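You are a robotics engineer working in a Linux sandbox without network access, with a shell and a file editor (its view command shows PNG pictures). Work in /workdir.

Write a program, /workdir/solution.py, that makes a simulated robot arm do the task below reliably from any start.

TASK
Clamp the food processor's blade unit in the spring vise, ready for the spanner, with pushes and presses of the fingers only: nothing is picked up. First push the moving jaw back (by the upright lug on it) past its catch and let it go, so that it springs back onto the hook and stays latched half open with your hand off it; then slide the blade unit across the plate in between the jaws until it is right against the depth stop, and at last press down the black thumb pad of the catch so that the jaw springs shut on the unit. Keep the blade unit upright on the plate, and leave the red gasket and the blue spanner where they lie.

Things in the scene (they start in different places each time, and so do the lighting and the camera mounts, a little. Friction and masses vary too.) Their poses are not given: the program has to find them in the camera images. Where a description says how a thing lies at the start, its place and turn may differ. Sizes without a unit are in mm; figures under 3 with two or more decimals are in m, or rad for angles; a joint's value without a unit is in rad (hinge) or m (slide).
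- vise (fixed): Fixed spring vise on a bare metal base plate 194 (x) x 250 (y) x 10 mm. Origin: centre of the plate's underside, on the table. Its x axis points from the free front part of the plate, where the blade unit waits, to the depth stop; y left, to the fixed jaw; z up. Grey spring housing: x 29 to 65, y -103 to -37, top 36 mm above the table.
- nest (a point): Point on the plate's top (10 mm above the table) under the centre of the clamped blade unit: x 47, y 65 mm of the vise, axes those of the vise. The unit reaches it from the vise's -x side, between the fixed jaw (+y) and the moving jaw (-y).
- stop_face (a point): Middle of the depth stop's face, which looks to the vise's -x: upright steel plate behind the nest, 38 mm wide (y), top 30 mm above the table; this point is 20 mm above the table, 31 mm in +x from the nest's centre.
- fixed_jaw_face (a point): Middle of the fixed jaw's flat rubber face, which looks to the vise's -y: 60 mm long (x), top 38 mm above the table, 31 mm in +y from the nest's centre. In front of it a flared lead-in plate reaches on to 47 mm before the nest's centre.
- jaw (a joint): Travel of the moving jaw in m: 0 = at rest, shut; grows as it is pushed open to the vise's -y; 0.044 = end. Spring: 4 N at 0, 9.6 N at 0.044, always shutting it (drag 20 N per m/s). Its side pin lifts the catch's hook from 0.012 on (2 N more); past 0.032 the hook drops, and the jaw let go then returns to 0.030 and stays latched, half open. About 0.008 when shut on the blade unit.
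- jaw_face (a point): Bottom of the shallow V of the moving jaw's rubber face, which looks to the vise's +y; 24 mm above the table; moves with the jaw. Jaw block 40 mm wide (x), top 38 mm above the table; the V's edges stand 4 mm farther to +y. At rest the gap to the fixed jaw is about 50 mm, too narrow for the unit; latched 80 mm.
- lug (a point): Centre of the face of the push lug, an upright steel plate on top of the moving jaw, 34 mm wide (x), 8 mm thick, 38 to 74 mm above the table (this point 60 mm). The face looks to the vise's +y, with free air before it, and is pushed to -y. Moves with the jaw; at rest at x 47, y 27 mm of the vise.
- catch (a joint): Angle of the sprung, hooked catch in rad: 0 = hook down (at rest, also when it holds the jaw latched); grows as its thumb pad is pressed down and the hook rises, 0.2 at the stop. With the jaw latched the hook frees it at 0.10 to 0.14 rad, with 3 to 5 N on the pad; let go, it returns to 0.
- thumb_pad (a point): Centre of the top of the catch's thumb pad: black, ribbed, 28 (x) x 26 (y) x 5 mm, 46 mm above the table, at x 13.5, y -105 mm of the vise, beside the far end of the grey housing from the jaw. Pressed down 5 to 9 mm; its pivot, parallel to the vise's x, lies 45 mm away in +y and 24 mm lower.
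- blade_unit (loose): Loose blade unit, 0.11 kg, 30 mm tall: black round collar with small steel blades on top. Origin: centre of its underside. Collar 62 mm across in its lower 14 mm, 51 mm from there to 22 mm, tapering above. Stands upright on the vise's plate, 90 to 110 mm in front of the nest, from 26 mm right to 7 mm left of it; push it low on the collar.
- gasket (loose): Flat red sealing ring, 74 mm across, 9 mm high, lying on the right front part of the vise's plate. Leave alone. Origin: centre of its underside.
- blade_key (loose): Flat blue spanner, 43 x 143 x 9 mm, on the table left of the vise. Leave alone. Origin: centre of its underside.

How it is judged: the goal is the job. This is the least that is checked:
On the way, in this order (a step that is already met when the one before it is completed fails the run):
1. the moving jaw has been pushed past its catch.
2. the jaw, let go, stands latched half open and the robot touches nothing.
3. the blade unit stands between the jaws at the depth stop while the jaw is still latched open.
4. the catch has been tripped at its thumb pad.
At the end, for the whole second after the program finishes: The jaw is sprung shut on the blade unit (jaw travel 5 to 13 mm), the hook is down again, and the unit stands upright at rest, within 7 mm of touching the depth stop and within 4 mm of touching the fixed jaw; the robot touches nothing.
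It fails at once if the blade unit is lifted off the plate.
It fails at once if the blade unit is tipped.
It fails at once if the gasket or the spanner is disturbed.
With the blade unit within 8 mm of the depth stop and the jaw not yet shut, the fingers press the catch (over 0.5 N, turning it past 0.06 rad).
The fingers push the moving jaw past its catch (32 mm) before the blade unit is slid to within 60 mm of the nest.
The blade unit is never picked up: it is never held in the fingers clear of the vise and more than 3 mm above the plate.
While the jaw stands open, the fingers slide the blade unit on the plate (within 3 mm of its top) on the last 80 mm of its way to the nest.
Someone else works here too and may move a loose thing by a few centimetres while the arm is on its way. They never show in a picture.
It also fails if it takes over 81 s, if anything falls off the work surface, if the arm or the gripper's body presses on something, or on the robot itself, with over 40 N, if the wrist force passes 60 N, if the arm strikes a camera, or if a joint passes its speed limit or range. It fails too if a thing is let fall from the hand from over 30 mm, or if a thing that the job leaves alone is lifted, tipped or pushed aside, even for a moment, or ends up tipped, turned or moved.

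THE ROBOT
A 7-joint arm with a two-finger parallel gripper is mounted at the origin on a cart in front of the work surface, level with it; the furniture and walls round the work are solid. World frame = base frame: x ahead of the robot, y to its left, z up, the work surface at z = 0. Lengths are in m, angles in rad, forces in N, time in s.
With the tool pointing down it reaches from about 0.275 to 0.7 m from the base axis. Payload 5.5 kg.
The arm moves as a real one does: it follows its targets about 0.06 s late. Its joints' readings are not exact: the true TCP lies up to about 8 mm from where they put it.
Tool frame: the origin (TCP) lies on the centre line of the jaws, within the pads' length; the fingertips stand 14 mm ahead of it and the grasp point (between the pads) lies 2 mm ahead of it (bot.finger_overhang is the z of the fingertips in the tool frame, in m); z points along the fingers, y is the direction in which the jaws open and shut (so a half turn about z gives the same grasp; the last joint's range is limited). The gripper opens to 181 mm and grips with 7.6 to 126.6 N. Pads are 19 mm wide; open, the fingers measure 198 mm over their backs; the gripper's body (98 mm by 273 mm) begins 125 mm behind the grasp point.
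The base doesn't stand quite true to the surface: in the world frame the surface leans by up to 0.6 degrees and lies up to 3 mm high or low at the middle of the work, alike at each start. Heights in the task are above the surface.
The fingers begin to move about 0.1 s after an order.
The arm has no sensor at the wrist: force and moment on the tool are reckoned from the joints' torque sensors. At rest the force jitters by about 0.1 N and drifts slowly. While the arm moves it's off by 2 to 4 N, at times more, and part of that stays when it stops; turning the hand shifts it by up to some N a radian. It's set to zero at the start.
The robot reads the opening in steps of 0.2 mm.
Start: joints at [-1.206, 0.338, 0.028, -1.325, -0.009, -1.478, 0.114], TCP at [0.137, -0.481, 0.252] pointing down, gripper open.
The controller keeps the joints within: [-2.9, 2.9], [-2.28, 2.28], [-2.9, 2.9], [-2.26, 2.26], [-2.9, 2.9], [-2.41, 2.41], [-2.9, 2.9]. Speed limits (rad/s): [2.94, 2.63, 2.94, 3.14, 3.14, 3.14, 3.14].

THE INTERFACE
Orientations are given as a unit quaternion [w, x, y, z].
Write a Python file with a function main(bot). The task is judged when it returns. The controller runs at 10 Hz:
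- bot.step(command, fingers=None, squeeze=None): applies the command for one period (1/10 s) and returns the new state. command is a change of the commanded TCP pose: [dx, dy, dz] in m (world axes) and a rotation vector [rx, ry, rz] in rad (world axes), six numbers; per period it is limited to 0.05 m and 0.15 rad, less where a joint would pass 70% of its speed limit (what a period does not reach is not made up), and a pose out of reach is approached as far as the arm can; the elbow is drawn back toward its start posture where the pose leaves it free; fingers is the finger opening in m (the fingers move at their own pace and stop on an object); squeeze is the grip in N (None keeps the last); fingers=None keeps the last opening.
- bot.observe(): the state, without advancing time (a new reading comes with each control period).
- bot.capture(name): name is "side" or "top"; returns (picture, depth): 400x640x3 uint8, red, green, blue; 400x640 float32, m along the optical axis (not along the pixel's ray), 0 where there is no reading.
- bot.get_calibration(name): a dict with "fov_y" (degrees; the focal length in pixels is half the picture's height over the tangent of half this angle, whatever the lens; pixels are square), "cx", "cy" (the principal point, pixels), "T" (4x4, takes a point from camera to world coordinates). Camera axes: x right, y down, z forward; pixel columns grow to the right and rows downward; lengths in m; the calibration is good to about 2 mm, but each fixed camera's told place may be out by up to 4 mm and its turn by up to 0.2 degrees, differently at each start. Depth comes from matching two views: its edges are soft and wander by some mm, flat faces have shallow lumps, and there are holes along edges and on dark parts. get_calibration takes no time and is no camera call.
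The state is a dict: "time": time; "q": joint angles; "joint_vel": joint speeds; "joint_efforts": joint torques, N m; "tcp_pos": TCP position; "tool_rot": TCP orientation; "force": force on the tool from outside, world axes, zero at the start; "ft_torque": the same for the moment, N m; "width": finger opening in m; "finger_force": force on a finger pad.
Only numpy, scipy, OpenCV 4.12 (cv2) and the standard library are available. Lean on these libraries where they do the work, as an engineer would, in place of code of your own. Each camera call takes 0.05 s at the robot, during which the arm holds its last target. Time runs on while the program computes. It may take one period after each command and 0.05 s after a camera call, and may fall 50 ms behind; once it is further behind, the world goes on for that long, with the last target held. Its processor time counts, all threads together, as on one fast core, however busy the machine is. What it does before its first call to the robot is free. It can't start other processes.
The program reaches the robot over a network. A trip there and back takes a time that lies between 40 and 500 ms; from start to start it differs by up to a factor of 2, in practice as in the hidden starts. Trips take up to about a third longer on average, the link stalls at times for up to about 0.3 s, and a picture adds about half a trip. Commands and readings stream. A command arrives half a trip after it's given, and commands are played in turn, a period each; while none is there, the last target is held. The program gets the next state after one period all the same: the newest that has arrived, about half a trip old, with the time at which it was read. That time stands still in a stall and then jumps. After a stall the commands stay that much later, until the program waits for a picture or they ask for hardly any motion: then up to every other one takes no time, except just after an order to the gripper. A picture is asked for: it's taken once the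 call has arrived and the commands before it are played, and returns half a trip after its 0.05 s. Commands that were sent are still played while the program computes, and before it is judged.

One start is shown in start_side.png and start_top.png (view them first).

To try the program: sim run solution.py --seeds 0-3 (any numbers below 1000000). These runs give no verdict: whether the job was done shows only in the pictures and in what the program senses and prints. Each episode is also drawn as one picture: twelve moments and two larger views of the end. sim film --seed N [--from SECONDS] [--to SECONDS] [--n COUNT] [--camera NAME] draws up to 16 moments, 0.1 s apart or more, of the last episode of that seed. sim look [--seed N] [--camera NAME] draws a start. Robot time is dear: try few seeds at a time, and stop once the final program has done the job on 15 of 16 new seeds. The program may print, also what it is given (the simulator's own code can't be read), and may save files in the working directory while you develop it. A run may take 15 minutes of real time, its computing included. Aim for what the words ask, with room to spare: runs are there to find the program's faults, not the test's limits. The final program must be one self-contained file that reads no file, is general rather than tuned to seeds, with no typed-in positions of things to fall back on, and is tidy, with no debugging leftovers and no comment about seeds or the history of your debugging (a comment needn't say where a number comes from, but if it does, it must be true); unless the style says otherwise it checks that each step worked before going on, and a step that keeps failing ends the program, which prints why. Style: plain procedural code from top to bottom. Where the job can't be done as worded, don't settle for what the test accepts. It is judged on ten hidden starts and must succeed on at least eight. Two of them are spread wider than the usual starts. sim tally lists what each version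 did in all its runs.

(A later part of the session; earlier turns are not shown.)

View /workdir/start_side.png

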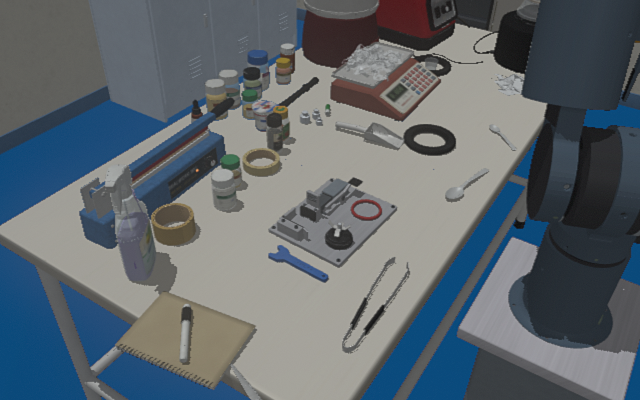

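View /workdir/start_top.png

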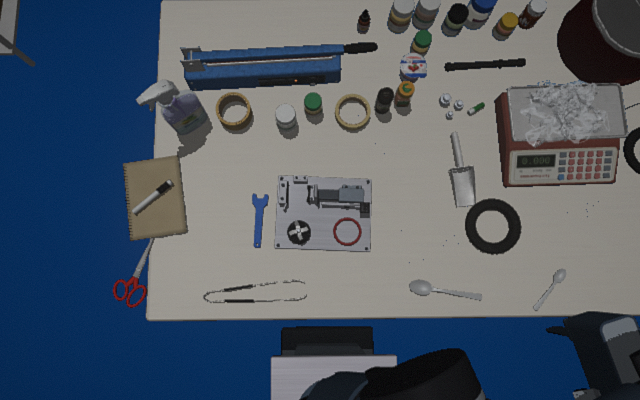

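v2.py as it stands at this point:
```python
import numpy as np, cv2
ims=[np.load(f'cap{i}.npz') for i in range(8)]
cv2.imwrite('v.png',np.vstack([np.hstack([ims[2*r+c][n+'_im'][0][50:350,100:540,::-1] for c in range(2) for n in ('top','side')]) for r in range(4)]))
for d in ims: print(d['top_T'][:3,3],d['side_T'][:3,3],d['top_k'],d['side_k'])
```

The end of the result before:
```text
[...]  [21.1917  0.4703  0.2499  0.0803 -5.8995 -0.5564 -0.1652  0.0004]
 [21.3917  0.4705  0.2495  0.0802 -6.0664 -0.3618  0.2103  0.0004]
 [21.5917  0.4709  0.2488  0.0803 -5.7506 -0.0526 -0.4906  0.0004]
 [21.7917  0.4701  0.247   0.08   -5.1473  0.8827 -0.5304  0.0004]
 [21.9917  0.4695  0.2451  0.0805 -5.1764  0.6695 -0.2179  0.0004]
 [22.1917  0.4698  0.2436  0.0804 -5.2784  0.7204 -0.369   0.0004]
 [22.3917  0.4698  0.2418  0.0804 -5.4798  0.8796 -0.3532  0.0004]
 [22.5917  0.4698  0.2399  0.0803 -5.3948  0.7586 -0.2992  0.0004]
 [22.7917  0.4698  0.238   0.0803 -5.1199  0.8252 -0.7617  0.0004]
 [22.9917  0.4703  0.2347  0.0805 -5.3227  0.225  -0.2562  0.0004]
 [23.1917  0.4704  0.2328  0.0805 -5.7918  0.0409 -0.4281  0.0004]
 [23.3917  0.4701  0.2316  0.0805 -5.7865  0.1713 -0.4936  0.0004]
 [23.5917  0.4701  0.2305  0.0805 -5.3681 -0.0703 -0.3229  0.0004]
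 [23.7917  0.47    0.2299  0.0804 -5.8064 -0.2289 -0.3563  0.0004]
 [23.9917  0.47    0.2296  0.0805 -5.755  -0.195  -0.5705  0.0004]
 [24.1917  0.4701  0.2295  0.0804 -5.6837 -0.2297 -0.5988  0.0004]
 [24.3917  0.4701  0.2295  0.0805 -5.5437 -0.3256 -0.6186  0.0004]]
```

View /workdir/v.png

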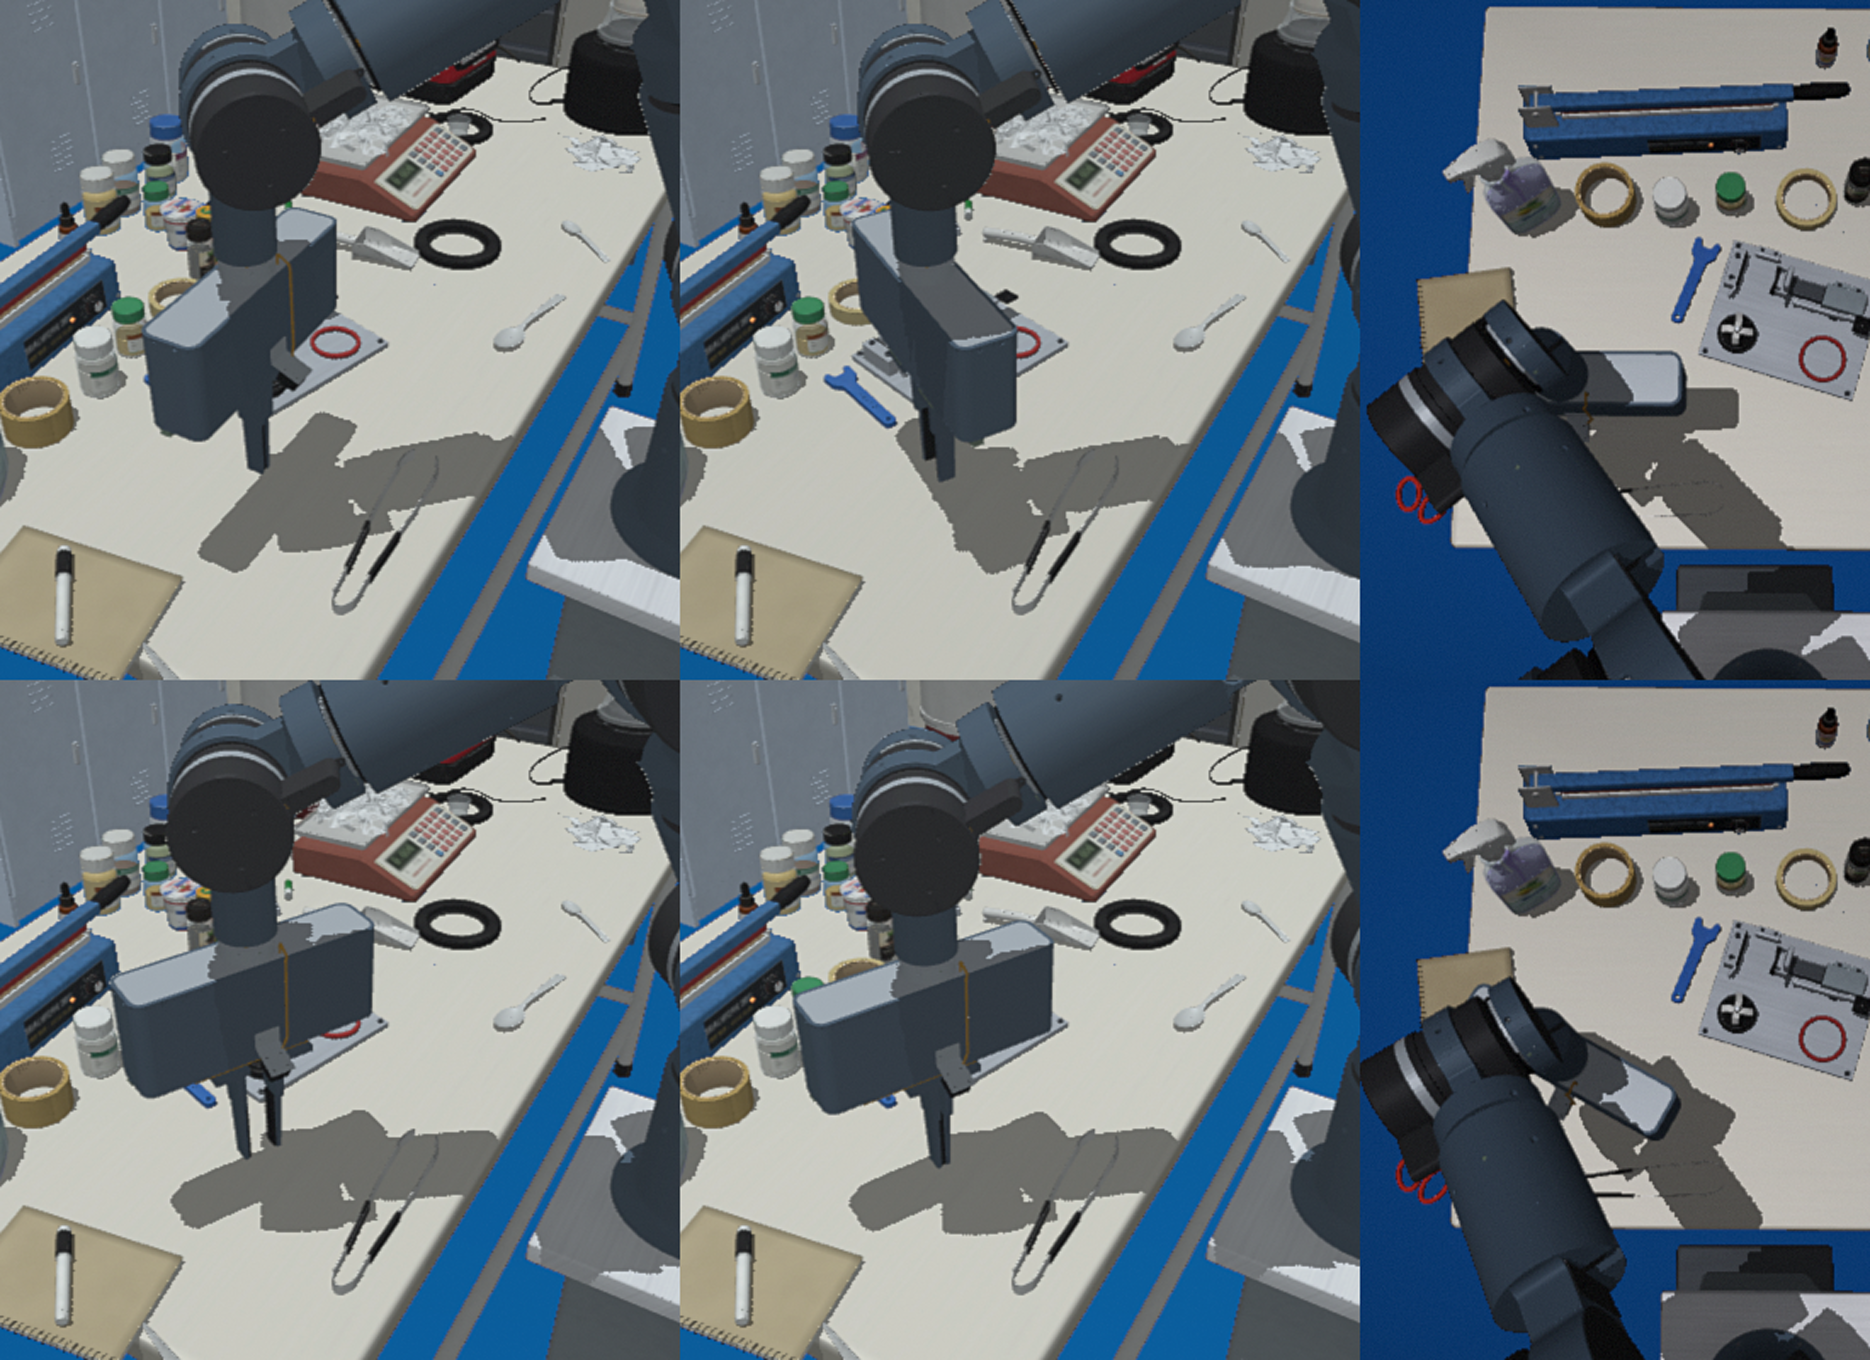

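```bash
cd /workdir; cat > a_head.py <<'E'
"""Clamp the blade unit in the spring vise, with pushes and presses of the fingers only.

The cameras find the vise and the loose things on it. Light touches then tie the vise's frame to
the arm's own readings. Lengths are in mm throughout, and places are in the vise's frame unless
they are called world places.
"""
import cv2
import numpy as np
from scipy import ndimage, optimize
from scipy.spatial.transform import Rotation

# The vise. Heights are above the table.
PLATE_HALF = (97.0, 125.0)
PLATE_TOP = 10.0
SCREWS = np.array([[89.0, 115.0], [89.0, -115.0], [-89.0, -115.0], [-89.0, 115.0]])
BLOCKS = [  # x from, x to, y from, y to, top
    (-97, 97, -125, 125, PLATE_TOP),  # plate
    (29, 65, -103, -37, 36),          # spring housing
    (33, 61, -37, 15, 30),            # slide
    (27, 67, 15, 46, 38),             # moving jaw, at rest
    (17, 77, 96, 116, 38),            # fixed jaw
    (78, 84, 46, 84, 30),             # depth stop
    (0, 27, -118, -92, 46),           # thumb pad
]
NEST = np.array([47.0, 65.0])
STOP_X = 78.0
LUG = np.array([47.0, 27.0])
LUG_TOP = 74.0
JAW_LATCHED, JAW_END = 30.0, 44.0
THUMB_PAD = np.array([13.5, -105.0, 46.0])

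# The loose things.
UNIT_RADIUS = 31.0
UNIT_RINGS = [(0.0, 31.0), (14.0, 31.0), (22.0, 25.5)]  # height above the plate, radius
GASKET_HEIGHT = 9.0

# The plate and its surroundings, sampled every mm for the rectified pictures.
MAP_X, MAP_Y = np.mgrid[-150:151, -160:161].astype(float)

E
cat > b_vision.py <<'E'

class Failure(Exception):
    """A step of the job did not work; the message says why."""


# ---------------------------------------------------------------- seeing

def make_frame(origin, yaw, normal):
    """Pose (4x4) of a frame with the given z axis whose x axis heads toward the world yaw."""
    z = normal / np.linalg.norm(normal)
    y = np.cross(z, [np.cos(yaw), np.sin(yaw), 0.0])
    y /= np.linalg.norm(y)
    frame = np.eye(4)
    frame[:3] = np.column_stack([np.cross(y, z), y, z, origin])
    return frame


def to_world(frame, points):
    return np.asarray(points) @ frame[:3, :3].T + frame[:3, 3]


def to_local(frame, points):
    return (np.asarray(points) - frame[:3, 3]) @ frame[:3, :3]


def yaw_of(frame):
    return np.arctan2(frame[1, 0], frame[0, 0])


def take_view(bot, name, shots=2):
    """Average a few pictures of one camera; returns colours, world points and the camera model."""
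    calibration = bot.get_calibration(name)
    pictures, depths = map(np.array, zip(*[bot.capture(name) for _ in range(shots)]))
    pose = np.array(calibration["T"], float)
    pose[:3, 3] *= 1000
    focal = depths.shape[1] / 2 / np.tan(np.radians(calibration["fov_y"]) / 2)
    centre = np.array([calibration["cx"], calibration["cy"]])
    rows, columns = np.nonzero((depths > 0).all(axis=0))
    depth = 1000.0 * depths.mean(axis=0)[rows, columns]
    rays = np.column_stack([(columns - centre[0]) / focal, (rows - centre[1]) / focal, np.ones(len(rows))])
    return {"rgb": pictures.mean(axis=0, dtype=np.float32), "points": to_world(pose, rays * depth[:, None]),
            "pose": pose, "focal": focal, "centre": centre}


def rectify(view, frame, height):
    """The picture redrawn on the map grid, as if all it shows lay at the given height."""
    grid = np.dstack([MAP_X, MAP_Y, np.full(MAP_X.shape, height)])
    local = to_local(view["pose"], to_world(frame, grid))
    pixels = local[..., :2] / local[..., 2:] * view["focal"] + view["centre"]
    return cv2.remap(view["rgb"], pixels.astype(np.float32), None, cv2.INTER_LINEAR)


def plate_brightness(view, frame):
    """Log brightness on the plate's plane; its contrasts hardly depend on the lighting."""
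    return np.log(rectify(view, frame, PLATE_TOP).mean(axis=2) + 10)


def fit_table(view):
    """Coefficients (a, b, c) of the work surface z = a x + b y + c, within the arm's reach."""
    points = view["points"][::7]
    reach = np.hypot(points[:, 0], points[:, 1])
    points = points[(abs(points[:, 2]) < 20) & (points[:, 0] > 250) & (reach < 800)]
    terms = np.column_stack([points[:, :2], np.ones(len(points))])
    flat = np.ones(len(points), bool)
    for tolerance in (8, 5, 4, 4, 4):
        table = np.linalg.lstsq(terms[flat], points[flat, 2], rcond=None)[0]
        flat = abs(terms @ table - points[:, 2]) < tolerance
    return table


def frame_on_table(table, x, y, yaw):
    return make_frame([x, y, table @ [x, y, 1]], yaw, np.array([-table[0], -table[1], 1.0]))


def search_vise(view, table):
    """Rough world x, y and yaw of the vise, by matching its blocks to a height map of the table."""
    cell, half, tallest = 5.0, 35, 40.0
    edges = [np.arange(100, 950, cell), np.arange(-500, 500, cell)]
    x, y, z = view["points"].T
    heights = np.clip(z - table[0] * x - table[1] * y - table[2], -5, tallest)
    count = ndimage.gaussian_filter(np.histogram2d(x, y, edges)[0], 0.6)
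    total = ndimage.gaussian_filter(np.histogram2d(x, y, edges, weights=heights)[0], 0.6)
    height_map = (total / np.maximum(count, 1e-6)).astype(np.float32)

    dx, dy = np.mgrid[-half:half + 1, -half:half + 1] * cell
    matches = []
    for yaw in np.radians(np.arange(-180, 180, 4)):
        u, v = dx * np.cos(yaw) + dy * np.sin(yaw), dy * np.cos(yaw) - dx * np.sin(yaw)
        model = np.zeros(u.shape, np.float32)
        for x0, x1, y0, y1, top in BLOCKS:
            model[(u > x0) & (u < x1) & (v > y0) & (v < y1)] = min(top, tallest)
        waiting_area = (u > -90) & (u < 5) & (v > 0) & (v < 110)
        mask = ((abs(u) < PLATE_HALF[0] + 13) & (abs(v) < PLATE_HALF[1] + 13) & ~waiting_area).astype(np.float32)
        misfit = cv2.matchTemplate(height_map, ndimage.gaussian_filter(model, 0.6), cv2.TM_SQDIFF, mask=mask)
        i, j = np.unravel_index(misfit.argmin(), misfit.shape)
        matches.append((misfit[i, j] / mask.sum(), edges[0][i + half] + cell / 2, edges[1][j + half] + cell / 2, yaw))
    misfit, x, y, yaw = min(matches)
    if misfit > 7.0 ** 2:
        raise Failure("nothing on the table has the shape of the vise")
    return x, y, yaw


def fit_screws(view, table, rough):
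    """The vise's frame as this camera sees it, from the dark screws in the plate's corners."""
    frame = frame_on_table(table, *rough)
    spots = ndimage.gaussian_laplace(plate_brightness(view, frame), 2.5) * 2.5 ** 2

    def strengths(dx, dy, turn):
        places = [[dx + x * np.cos(turn) - y * np.sin(turn) - MAP_X[0, 0],
                   dy + x * np.sin(turn) + y * np.cos(turn) - MAP_Y[0, 0]] for x, y in SCREWS]
        return np.array([ndimage.map_coordinates(spots, place, order=1) for place in np.array(places)])

    def score(dx, dy, turn):
        return np.sqrt(np.maximum(strengths(dx, dy, turn), 0) + 0.02).sum(axis=0)

    trials = np.mgrid[-20:21, -20:21, -0.09:0.09:0.006].reshape(3, -1)
    best = trials[:, score(*trials).argmax()]
    simplex = best + np.vstack([np.zeros(3), np.diag([1, 1, 0.006])])
    best = optimize.minimize(lambda p: -score(*p[:, None])[0], best, method="Nelder-Mead",
                             options={"initial_simplex": simplex}).x
    if (strengths(*best[:, None]) > 0.1).sum() < 3:
        raise Failure("the screws in the corners of the vise's plate cannot be made out")
    x, y, _ = to_world(frame, [best[0], best[1], 0])
    return frame_on_table(table, x, y, rough[2] + best[2])


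def find_unit(view, frame, x_range, y_range):
    """Centre of the blade unit within the given ranges, from the outline of its black collar."""
    camera = to_local(frame, view["pose"][:3, 3])
    away = np.array([np.mean(x_range), np.mean(y_range)]) - camera[:2]
    lean = away / (camera[2] - PLATE_TOP)  # shift in the rectified picture per mm of height
    half = 55
    offsets = np.dstack(np.mgrid[-half:half + 1, -half:half + 1])
    heights = np.arange(0.0, UNIT_RINGS[-1][0])
    radii = np.interp(heights, *zip(*UNIT_RINGS))
    outside = np.min([np.linalg.norm(offsets - lean * h, axis=2) - r for h, r in zip(heights, radii)], axis=0)
    mask = (outside > -10) & (outside < 6) & (offsets @ lean < 16)  # the blades hide the far rim
    template = np.clip(outside / 2, -1, 1).astype(np.float32)

    brightness = plate_brightness(view, frame)
    brightness = np.minimum(brightness, np.median(brightness[abs(MAP_X) < PLATE_HALF[0]]))
    match = cv2.matchTemplate(brightness, template, cv2.TM_CCOEFF_NORMED, mask=mask.astype(np.float32))
    x, y = MAP_X[half:-half, half:-half], MAP_Y[half:-half, half:-half]
    allowed = (x >= x_range[0]) & (x <= x_range[1]) & (y >= y_range[0]) & (y <= y_range[1])
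    match = np.where(allowed & np.isfinite(match), match, -1)
    best = np.unravel_index(match.argmax(), match.shape)
    return np.array([x[best], y[best]]), match[best]


def find_gasket(view, frame):
    """Places on and near the plate that the red gasket covers."""
    red, green, blue = np.moveaxis(rectify(view, frame, PLATE_TOP + GASKET_HEIGHT / 2), 2, 0)
    covered = red > 1.6 * np.maximum(green, blue) + 10
    return np.column_stack([MAP_X[covered], MAP_Y[covered]])


def find_lug(view, frame):
    """The y of the lug, which stands higher than the rest of the vise."""
    x, y, z = to_local(frame, view["points"]).T
    on_lug = (abs(x - LUG[0]) < 12) & (y > LUG[1] - JAW_END - 10) & (y < LUG[1] + 12) & (z > 52) & (z < LUG_TOP)
    if on_lug.sum() < 10:
        raise Failure("the lug of the moving jaw cannot be seen")
    return np.median(y[on_lug])
E
cat > off.py <<'E'
import time,glob
exec(open('a_head.py').read()+open('b_vision.py').read())
class B:
    def __init__(s,f): s.d=dict(np.load(f)); s.i=0
    def get_calibration(s,n): k=s.d[n+'_k']; return dict(T=s.d[n+'_T'],fov_y=k[0],cx=k[1],cy=k[2])
    def capture(s,n): s.i+=1; return s.d[n+'_im'][s.i%4],s.d[n+'_d'][s.i%4]
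np.set_printoptions(suppress=True,precision=2)
for i in range(8):
    b=B(f'cap{i}.npz'); t=time.process_time(); V={n:take_view(b,n) for n in('top','side')}
    r=search_vise(V['top'],fit_table(V['top']))
    for n,v in V.items():
        f=fit_screws(v,fit_table(v),r); g=find_gasket(v,f)
        print(i,n,f[:3,3],f[:2,2]*1000,np.degrees(yaw_of(f)).round(2),find_unit(v,f,(-95,20),(-20,105)),g.mean(0),len(g),find_lug(v,f).round(1),round(time.process_time()-t,2))
E
python3 off.py
```

```text
0 top [599.39 -37.14  -5.55] [-3.91 -3.55] -16.95 (array([-50.,  75.]), np.float32(0.81125575)) [-48.83 -64.04] 1017 25.4 1.48
0 side [596.38 -38.35  -7.85] [-0.01 -4.37] -16.32 (array([-49.,  75.]), np.float32(0.9507251)) [-51.21 -62.13] 1415 25.6 2.01
1 top [500.7   44.07  -3.4 ] [-2.18 -6.04] 15.35 (array([-57.,  54.]), np.float32(0.8181542)) [-48.08 -80.09] 1105 23.2 1.56
1 side [505.01  31.93  -2.26] [-2.41 -2.98] 15.26 (array([-58.,  54.]), np.float32(0.94381624)) [-48.99 -78.52] 1567 28.1 2.03
2 top [492.78  99.23   7.65] [-5.07 -4.78] -14.07 (array([-42.,  47.]), np.float32(0.79705495)) [-51.38 -67.8 ] 1104 23.6 1.43
2 side [497.09 100.17  -4.37] [-7.29 -7.42] -14.01 (array([-42.,  47.]), np.float32(0.94992286)) [-52.33 -66.91] 1430 29.0 1.93
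3 top [612.34   2.18   2.2 ] [-3.22 -0.97] 2.92 (array([-61.,  53.]), np.float32(0.8187925)) [-46.54 -78.39] 984 25.0 1.28
3 side [609.21   6.78   8.92] [-5.53 -0.37] 3.0 (array([-60.,  53.]), np.float32(0.93821704)) [-46.85 -75.95] 1416 29.1 1.77
4 top [590.6   35.93  -5.1 ] [-1.26 -3.78] -14.71 (array([-51.,  52.]), np.float32(0.81807244)) [-45.01 -70.76] 1010 21.2 1.34
4 side [595.11  35.72  -0.67] [-1.67 -6.05] -14.03 (array([-51.,  52.]), np.float32(0.9793401)) [-46.21 -69.41] 1077 27.5 1.85
5 top [621.57  13.57   3.45] [-6.37 -2.14] -4.0 (array([-45.,  54.]), np.float32(0.8733495)) [-47.08 -77.53] 791 24.9 1.25
5 side [623.25  13.95   1.4 ] [-7.18 -4.03] -4.32 (array([-45.,  53.]), np.float32(0.9414331)) [-48.09 -77.54] 1387 24.3 1.72
6 top [510.04  51.14   2.07] [-2.23 -4.07] -7.36 (array([-43.,  41.]), np.float32(0.8239761)) [-53.81 -61.4 ] 1007 24.1 1.43
6 side [513.59  47.61  -1.35] [-5.34 -5.48] -7.36 (array([-43.,  41.]), np.float32(0.9454524)) [-54.16 -62.18] 1507 29.4 1.95
7 top [567.32  50.58   3.04] [-6.48 -4.84] -9.29 (array([-57.,  68.]), np.float32(0.8248825)) [-46.27 -71.54] 1020 22.5 1.38
7 side [566.47  51.71   3.53] [-4.44 -2.82] -9.29 (array([-57.,  68.]), np.float32(0.95121884)) [-46.38 -67.83] 956 27.5 1.8
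```

```bash
cd /workdir; cat > c_motion.py <<'E'


# ---------------------------------------------------------------- moving

def tool_rotation(frame, heading):
    """Fingers pointing down at the plate and opening across the given heading."""
    return Rotation.from_matrix(frame[:3, :3]) * Rotation.from_euler("xz", [np.pi, heading])


def read_pose(arm):
    """World place of the fingertips and the tool's rotation, by the arm's latest reading."""
    state = arm["state"]
    rotation = Rotation.from_quat(np.roll(state["tool_rot"], -1))
    return 1000 * np.array(state["tcp_pos"]) + rotation.apply([0, 0, arm["overhang"]]), rotation


def tip_place(arm):
    return to_local(arm["frame"], read_pose(arm)[0])


def send(arm, tip, rotation, opening=None):
    """Command the fingertips to a world pose for one period."""
    reach = [0, 0, arm["overhang"]]
    shift = (tip - rotation.apply(reach)) - (arm["tip"] - arm["rotation"].apply(reach))
    turn = (rotation * arm["rotation"].inv()).as_rotvec()
    arm["state"] = arm["bot"].step(np.r_[shift / 1000, turn], fingers=None if opening is None else opening / 1000)
    arm["tip"], arm["rotation"] = tip, rotation


def hold(arm, periods):
    """Stand still; returns the force reading at the end."""
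    forces = []
    for _ in range(periods):
        send(arm, arm["tip"], arm["rotation"])
        forces.append(arm["state"]["force"])
    return np.mean(forces[-2:], axis=0)


def glide(arm, place, heading=0.0, speed=150.0, opening=None):
    """Send a smooth straight move through free air, without waiting for the arm to arrive."""
    tip, rotation = arm["tip"], arm["rotation"]
    shift = to_world(arm["frame"], place) - tip
    turn = (tool_rotation(arm["frame"], heading) * rotation.inv()).as_rotvec()
    distance = np.linalg.norm(shift)
    duration = max(distance / speed, np.sqrt(distance / 150), np.linalg.norm(turn) / 0.6, 0.2)
    for share in (1 - np.cos(np.linspace(0, np.pi, int(np.ceil(duration / PERIOD)) + 1)[1:])) / 2:
        send(arm, tip + share * shift, Rotation.from_rotvec(share * turn) * rotation, opening)


def move(arm, place, heading=0.0, speed=150.0, opening=None):
    """Glide to a place and check that the arm has arrived."""
    for _ in range(3):
        glide(arm, place, heading, speed, opening)
        for _ in range(12):
            hold(arm, 1)
            tip, rotation = read_pose(arm)
            if np.linalg.norm(tip - arm["tip"]) < 2 and (rotation * arm["rotation"].inv()).magnitude() < 0.02:
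                return
        arm["tip"], arm["rotation"] = tip, rotation  # the controller cut the move short
    raise Failure(f"the arm cannot reach {np.round(place)} mm on the vise")


def feel(arm, goal, speed, limit, rest=None):
    """Creep toward a place until the force against the motion passes the limit; True if it did.

    The command never runs more than a few mm ahead of the arm's reading, which bounds the
    force on a hard contact however late the readings come.
    """
    rest = hold(arm, 3) if rest is None else rest
    goal = to_world(arm["frame"], goal)
    direction = (goal - arm["tip"]) / np.linalg.norm(goal - arm["tip"])
    most_lead = 1.5 + 0.25 * speed
    waited = 0
    while waited < 15:
        lead = (arm["tip"] - read_pose(arm)[0]) @ direction
        left = (goal - arm["tip"]) @ direction
        if (rest - arm["state"]["force"]) @ direction > limit:
            return True
        if left < 0.01 and (lead < 1 or waited > 5):
            return False
        advance = np.clip(most_lead - lead, 0, min(speed * PERIOD, max(left, 0)))
        waited = waited + 1 if advance < 0.05 else 0
        send(arm, arm["tip"] + advance * direction, arm["rotation"])
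    raise Failure("the arm does not follow its commands")
E
cat > dbg.py <<'E'

_main=main
def main(bot):
    import os,pickle
    L=[];C=[]
    class P:
        finger_overhang=bot.finger_overhang
        def __getattr__(s,k): return getattr(bot,k)
        def step(s,c,**k):
            st=bot.step(c,**k); L.append(np.r_[st['time'],st['tcp_pos']*1000,st['force'],np.array(c[:3])*1000,st['width']*1000]); return st
        def capture(s,n):
            r=bot.capture(n); C.append((n,bot.observe()['time'],r[0],r[1].astype(np.float32))); return r
    try: _main(P())
    finally:
        os.makedirs('logs',exist_ok=True)
        k=len(os.listdir('logs')); print('log',k)
        pickle.dump(dict(L=np.array(L),C=C,cal={n:bot.get_calibration(n) for n in('top','side')}),open(f'logs/{k}.pk','wb'))
E
cat > exp.py <<'E'

PERIOD=.1
def main(bot):
    np.set_printoptions(suppress=True,precision=1)
    V={n:take_view(bot,n) for n in('top','side')}
    r=search_vise(V['top'],fit_table(V['top']))
    F={n:fit_screws(v,fit_table(v),r) for n,v in V.items()}
    o=(2*F['top'][:3,3]+F['side'][:3,3])/3;o[2]=0
    fr=make_frame(o,(yaw_of(F['top'])+yaw_of(F['side']))/2,F['top'][:3,2]+F['side'][:3,2])
    arm=dict(bot=bot,state=bot.observe(),overhang=1000*bot.finger_overhang,frame=fr)
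    arm['tip'],arm['rotation']=read_pose(arm)
    def T(name,goal,sp,lim):
        z=hold(arm,3); r=feel(arm,goal,sp,lim,z); p=tip_place(arm); f=arm['state']['force']-z
        f2=hold(arm,4)-z
        print(name,arm['state']['time'],r,p,f@fr[:3,:3],'held',tip_place(arm),to_local(fr,arm['tip']),f2@fr[:3,:3]); return tip_place(arm)
    glide(arm,[47,60,160],speed=250,opening=0); move(arm,[47,60,55])
    T('lug',[47,-30,55],10,15)
    move(arm,[47,55,55],speed=30)
    move(arm,[47,55,30]); p=T('z',[47,55,-5],6,5)
    z=p[2]-10
    for h in (14,26):
        move(arm,[47,55,h+z]); move(arm,[55,55,h+z]);T('x%d'%h,[85,55,h+z],6,5)
    for h in (14,34):
        move(arm,[47,55,h+z]); move(arm,[47,75,h+z]);T('y%d'%h,[47,105,h+z],6,5)
    move(arm,[47,55,34+z])
    for h in (70,44):
        move(arm,[47,0+30,h+z]);T('lug%d'%h,[47,-30,h+z],10,15)
    move(arm,[47,55,55],speed=30)
    move(arm,[47,55,100])
    v=take_view(bot,'side');print(find_lug(v,F['side']))
E
cat a_head.py b_vision.py c_motion.py exp.py dbg.py > run.py; sim run run.py --seeds 0
```

```text
seed 0: ran (60.41 s, 0.24 s of it while the program computed)
  peaks (forces smoothed over 0.04 s; joint_speed as a share of its limit): {'wrist_N': 20.17, 'joint_speed': 0.21}
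  printed:
    lug 12.975 True [ 46.5 -10.   52.7] [ 0.3 15.5  6.5] held [ 46.5 -10.   52.7] [ 47.  -13.9  55. ] [ 0.5 18.7  6.1]
    z 19.075 True [47.1 54.7 17.6] [-1.9 -0.9 13.3] held [47.2 54.7 17.6] [47.  55.  16.2] [-4.9 -1.7 12.3]
    x14 26.875 True [68.2 54.4 21.5] [-6.6 -0.6  6. ] held [68.2 54.5 21.4] [69.4 55.  21.6] [-10.4  -0.9   8.9]
    x26 32.575 True [68.3 54.4 33.5] [-8.1 -0.5  7.5] held [68.4 54.4 33.3] [70.6 55.  33.6] [-15.2  -0.7  14.3]
    y14 36.675 True [47.2 84.5 21.6] [-0.2 -5.9  0.7] held [47.2 84.6 21.6] [47.  87.  21.6] [-0.9 -8.5  2.2]
    y34 41.175 True [47.2 85.4 41.6] [-1.3 -6.1  1.3] held [47.2 85.5 41.6] [47.  88.4 41.6] [-1.9 -7.5  2.3]
    lug70 48.775 True [ 47.1 -11.4  77.5] [-1.3 15.7  1.5] held [ 47.1 -11.4  77.5] [ 47.  -15.3  77.6] [-1.  16.8  1. ]
    lug44 55.575 True [47.1 -9.9 51.5] [-1.9 17.2  2.1] held [47.1 -9.9 51.5] [ 47.  -13.8  51.6] [-1.8 18.9  1.7]
    -2.440563659331323
    log 0
seed 0 drawn, picture: /workdir/pics/film_10_0.png
1 run
```

```bash
cd /workdir; python3 -c "import matplotlib" ; cat > pl.py <<'E'
import pickle,sys,numpy as np
np.set_printoptions(suppress=True,precision=1,linewidth=150,threshold=100000)
d=pickle.load(open(f'logs/{sys.argv[1]}.pk','rb'));L=d['L'];c=np.cumsum(L[:,7:10],0)+L[0,1:4]
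k=(L[:,0]>float(sys.argv[2]))&(L[:,0]<float(sys.argv[3]))
print(np.c_[L[:,:7],c-L[:,1:4],L[:,10]][k][::int(sys.argv[4])])
E
python3 pl.py 0 5 14 2; python3 pl.py 0 17 20 1;  python3 pl.py 0 25 28 1
```

View /workdir/pics/film_10_0.png

```text
[[  5.1 658.9   5.   69.   -7.3  -2.2  -0.5   0.7  -0.8   0.3   0.4]
 [  5.3 658.9   2.8  69.5  -7.8  -2.1  -0.3   0.1  -0.4  -0.3   0.4]
 [  5.5 658.6   0.9  69.6  -7.6  -1.8  -0.4  -0.1  -0.5  -0.4   0.4]
 [  5.7 658.1  -0.9  69.7  -7.2  -1.8  -0.6  -0.2  -0.6  -0.4   0.4]
 [  5.9 657.5  -2.8  69.7  -7.   -1.5  -0.7  -0.2  -0.6  -0.4   0.4]
 [  6.1 657.   -4.8  69.7  -7.   -1.3  -0.9  -0.3  -0.6  -0.4   0.4]
 [  6.3 656.4  -6.7  69.7  -6.6  -1.2  -1.1  -0.3  -0.6  -0.4   0.4]
 [  6.5 655.9  -8.6  69.7  -6.6  -0.8  -0.7  -0.3  -0.6  -0.4   0.4]
 [  6.7 655.3 -10.5  69.7  -6.8  -0.7  -0.6  -0.3  -0.6  -0.4   0.4]
 [  6.9 654.9 -12.4  69.7  -7.2  -0.4  -1.1  -0.4  -0.6  -0.5   0.4]
 [  7.1 654.5 -14.3  69.8  -7.3  -0.5  -0.9  -0.6  -0.6  -0.6   0.4]
 [  7.3 654.2 -16.1  69.9  -6.9  -0.2  -1.1  -0.9  -0.7  -0.7   0.4]
 [  7.5 653.9 -17.8  70.   -6.6  -0.8  -1.3  -1.2  -1.   -0.8   0.4]
 [  7.7 653.7 -18.8  70.1  -6.    3.7  -0.7  -1.6  -1.9  -0.9   0.4]
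 [  7.9 653.4 -20.2  70.1  -7.2   4.6  -3.2  -1.8  -2.4  -0.9   0.4]
 [  8.1 652.7 -22.1  69.7  -3.2   3.8   2.8  -1.6  -2.4  -0.5   0.4]
 [  8.3 651.4 -24.6  69.1  -3.7   3.8   4.   -0.9  -1.9   0.1   0.4]
 [  8.5 650.6 -26.6  68.8  -4.1   3.8   4.9  -0.7  -1.7   0.3   0.4]
 [  8.7 649.9 -28.5  68.5  -4.3   4.1   4.8  -0.6  -1.8   0.6   0.4]
 [  8.9 649.3 -30.3  68.2  -4.2   4.5   4.8  -0.5  -1.9   0.9   0.4]
 [  9.1 648.9 -31.5  68.   -4.1   6.5   7.9  -0.7  -2.6   1.1   0.4]
 [  9.3 648.3 -33.3  67.7  -3.8   7.2   8.3  -0.6  -2.7   1.5   0.4]
 [  9.4 647.7 -34.8  67.4  -3.6   7.7   8.9  -0.7  -3.1   1.7   0.4]
 [  9.7 647.2 -36.4  67.1  -3.4   7.6   9.6  -0.7  -3.3   2.    0.4]
 [  9.9 646.7 -37.9  66.8  -2.9   8.1  10.2  -0.5  -3.2   2.3   0.4]
 [ 10.1 646.3 -39.2  66.8  -2.7   7.7   6.1  -0.5  -3.3   2.3   0.4]
 [ 10.3 645.7 -41.1  66.8  -2.7   5.9   6.3  -0.5  -3.    2.3   0.4]
 [ 10.5 645.2 -42.8  66.8  -2.6   6.9   6.1  -0.5  -3.    2.3   0.4]
 [ 10.7 644.6 -44.5  66.8  -2.9   6.5   6.2  -0.4  -3.1   2.3   0.4]
 [ 10.9 643.9 -46.9  66.8  -3.8   4.5   6.1  -0.3  -2.6   2.3   0.4]
 [ 11.1 643.4 -48.5  66.8  -3.5   6.3   5.8  -0.4  -2.9   2.3   0.4]
 [ 11.3 642.9 -50.3  66.8  -4.2   6.3   5.5  -0.4  -3.    2.3   0.4]
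 [ 11.5 642.3 -52.2  66.7  -4.    6.7   5.1  -0.4  -3.    2.3   0.4]
 [ 11.7 641.8 -54.   66.7  -4.    6.9   5.4  -0.4  -3.    2.3   0.4]
 [ 11.9 641.2 -55.8  66.7  -3.3   7.3   5.3  -0.4  -3.1   2.3   0.4]
 [ 12.1 640.7 -57.5  66.7  -3.    7.6   5.1  -0.4  -3.1   2.3   0.4]
 [ 12.3 640.2 -59.2  66.7  -3.4   8.    5.2  -0.4  -3.2   2.3   0.4]
 [ 12.5 639.8 -60.7  66.7  -2.9  10.2   5.9  -0.4  -3.2   2.3   0.4]
 [ 12.7 639.7 -60.8  66.7  -1.8  14.7   6.8  -0.6  -3.9   2.3   0.4]
 [ 12.9 639.7 -60.8  66.7  -1.4  15.3   6.   -0.6  -3.9   2.3   0.4]
 [ 13.1 639.7 -60.8  66.7  -0.8  15.8   6.1  -0.5  -3.6   2.3   0.4]
 [ 13.3 639.7 -60.8  66.7  -0.4  16.1   6.    0.2  -1.1   2.3   0.4]
 [ 13.5 639.7 -60.4  66.7  -0.1   6.6   4.5   1.6   3.1   2.3   0.4]
 [ 13.7 640.2 -56.1  66.7   1.9   3.7   1.3   3.1   5.4   2.3   0.4]
 [ 13.9 641.7 -49.4  67.5  -4.2   5.1  -5.4   3.9   6.7   1.6   0.4]]
[[ 17.1 659.4   1.2  42.1  -7.3  -0.6  -0.2  -0.6   0.3  -2.6   0.4]
 [ 17.2 659.6   1.2  41.9  -7.2  -0.8  -0.   -0.8   0.3  -2.8   0.4]
 [ 17.3 659.4   1.2  40.9  -7.   -1.2  -0.3  -0.6   0.3  -2.1   0.4]
 [ 17.4 659.    1.2  39.9  -7.1  -1.6  -0.4  -0.2   0.3  -1.6   0.4]
 [ 17.5 658.9   1.2  39.1  -7.3  -2.   -0.5  -0.2   0.3  -1.4   0.4]
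 [ 17.6 658.8   1.2  38.3  -7.5  -2.3  -0.9  -0.1   0.3  -1.3   0.4]
 [ 17.7 658.8   1.2  37.7  -7.6  -2.4  -1.1  -0.    0.3  -1.2   0.4]
 [ 17.8 658.8   1.2  37.   -7.7  -1.9  -0.9  -0.    0.3  -1.2   0.4]
 [ 17.9 658.8   1.2  36.4  -7.8  -1.8  -1.   -0.    0.3  -1.2   0.4]
 [ 18.  658.8   1.2  35.8  -7.7  -1.8  -0.6  -0.    0.3  -1.2   0.4]
 [ 18.1 658.8   1.2  35.2  -7.2  -1.7  -0.4  -0.    0.3  -1.2   0.4]
 [ 18.2 658.8   1.2  34.6  -7.   -1.6  -0.7  -0.    0.3  -1.2   0.4]
 [ 18.3 658.8   1.2  34.   -7.4  -1.9  -0.7  -0.    0.3  -1.2   0.4]
 [ 18.4 658.8   1.2  33.4  -7.4  -2.1  -0.5  -0.    0.3  -1.2   0.4]
 [ 18.5 658.8   1.2  32.8  -7.   -2.3  -0.2  -0.    0.3  -1.2   0.4]
 [ 18.6 658.8   1.2  32.2  -7.   -2.3   0.1  -0.    0.3  -1.2   0.4]
 [ 18.7 658.8   1.2  31.8  -9.5  -0.6  13.2  -0.    0.3  -1.4   0.4]
 [ 18.8 658.9   1.2  31.9 -12.6  -0.4  13.2  -0.1   0.3  -1.4   0.4]
 [ 18.9 658.9   1.2  31.9 -12.6  -0.5  12.5  -0.1   0.3  -1.4   0.4]
 [ 19.  658.9   1.2  31.9 -12.7  -0.5  12.3  -0.1   0.3  -1.4   0.4]
 [ 19.1 658.9   1.2  31.8 -12.4  -0.5  12.1  -0.1   0.3  -1.4   0.4]
 [ 19.2 658.9   1.2  31.9 -12.4  -0.2  11.7  -0.1   0.3   1.3   0.4]
 [ 19.3 658.9   1.2  31.9 -12.5  -0.2  11.8  -0.1   0.3   4.    0.4]
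 [ 19.4 658.7   1.2  31.9  -2.1  -0.3   6.7   0.1   0.3   4.    0.4]
 [ 19.5 658.4   1.1  31.9  -1.4  -1.2   6.3   0.4   0.4   4.    0.4]
 [ 19.6 658.5   1.1  31.9  -1.3  -1.1   6.5   0.3   0.4   3.9   0.4]
 [ 19.7 658.4   1.1  31.9  -1.4  -1.2   6.4   0.3   0.4   4.    0.4]
 [ 19.8 658.4   1.1  31.9  -1.5  -1.1   6.5   0.4   0.4   4.    0.4]
 [ 19.9 658.4   1.1  31.9  -1.4  -1.2   6.5   0.3   0.4   4.    0.4]
 [ 20.  658.4   1.1  31.9  -1.4  -1.3   6.5   0.4   0.4   4.    0.4]]
[[ 25.1 671.6  -2.8  36.   -7.9  -1.6  -0.3   0.6   0.   -0.6   0.4]
 [ 25.2 672.2  -3.   36.   -7.9  -1.6  -0.5   0.6   0.   -0.6   0.4]
 [ 25.3 672.7  -3.2  35.9  -8.   -1.6  -0.5   0.7   0.1  -0.5   0.4]
 [ 25.4 673.3  -3.3  35.9  -7.9  -1.6  -0.5   0.7   0.   -0.5   0.4]
 [ 25.5 673.8  -3.5  35.9  -7.9  -1.5  -0.5   0.7   0.1  -0.4   0.4]
 [ 25.6 674.4  -3.7  35.9  -8.   -1.6  -0.2   0.7   0.1  -0.4   0.4]
 [ 25.7 675.   -3.9  35.9  -7.9  -1.6  -0.1   0.7   0.1  -0.4   0.4]
 [ 25.8 675.6  -4.1  35.9  -8.   -1.6   0.3   0.7   0.1  -0.4   0.4]
 [ 25.9 676.1  -4.2  35.9  -8.2  -1.5   0.3   0.7   0.1  -0.4   0.4]
 [ 26.  676.7  -4.4  35.8  -8.1  -1.8   0.6   0.7   0.1  -0.4   0.4]
 [ 26.1 677.3  -4.6  35.9  -7.8  -1.6   0.6   0.7   0.1  -0.4   0.4]
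 [ 26.2 677.9  -4.8  35.9  -7.9  -1.8   0.4   0.7   0.1  -0.4   0.4]
 [ 26.3 678.4  -4.9  35.9  -8.1  -2.    0.2   0.7   0.1  -0.4   0.4]
 [ 26.4 678.9  -5.   35.9  -9.9  -1.4   1.1   0.8   0.   -0.4   0.4]
 [ 26.5 678.9  -5.1  35.8 -13.7  -0.7   4.8   1.3  -0.1  -0.4   0.4]
 [ 26.6 679.   -5.1  35.8 -17.2   0.2   7.9   1.3  -0.1  -0.4   0.4]
 [ 26.7 679.   -5.1  35.7 -17.4   0.    8.    1.3  -0.1  -0.3   0.4]
 [ 26.8 679.   -5.1  35.7 -17.5   0.2   7.6   1.3  -0.1  -0.3   0.4]
 [ 26.9 679.   -5.   35.7 -17.5   0.    7.8   1.3  -0.1  -0.3   0.4]
 [ 26.9 679.   -5.1  35.7 -17.5   0.    7.7  -0.8   0.5   0.9   0.4]
 [ 26.9 679.   -5.1  35.7 -17.5   0.    7.7  -6.1   2.1   3.9   0.4]
 [ 27.2 679.   -5.1  35.7 -17.4   0.1   7.7 -12.8   4.    7.6   0.4]
 [ 27.3 676.9  -4.9  35.5  -5.9  -2.6  -1.  -16.1   5.5  10.8   0.4]
 [ 27.4 668.8  -3.   38.3  -6.2  -2.5  -1.8 -10.    4.2   9.1   0.4]
 [ 27.5 662.6  -2.1  45.4  -7.3  -1.8   0.2  -3.8   3.3   2.    0.4]
 [ 27.6 660.3  -0.7  50.5  -7.3  -1.6   0.6  -1.6   1.8  -3.1   0.4]
 [ 27.7 660.1   0.6  51.   -7.   -1.3  -0.2  -1.3   0.6  -3.6   0.4]
 [ 27.8 660.1   0.7  50.9  -7.4  -1.9  -0.7  -1.4   0.4  -3.5   0.4]
 [ 27.9 660.1   0.9  50.7  -7.4  -1.7  -0.1  -1.3   0.2  -3.3   0.4]
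 [ 28.  659.7   1.   49.7  -8.   -1.8  -0.2  -0.9   0.1  -2.3   0.4]]
Traceback (most recent call last):
  File "<string>", line 1, in <module>
    import matplotlib
ModuleNotFoundError: No module named 'matplotlib'
```

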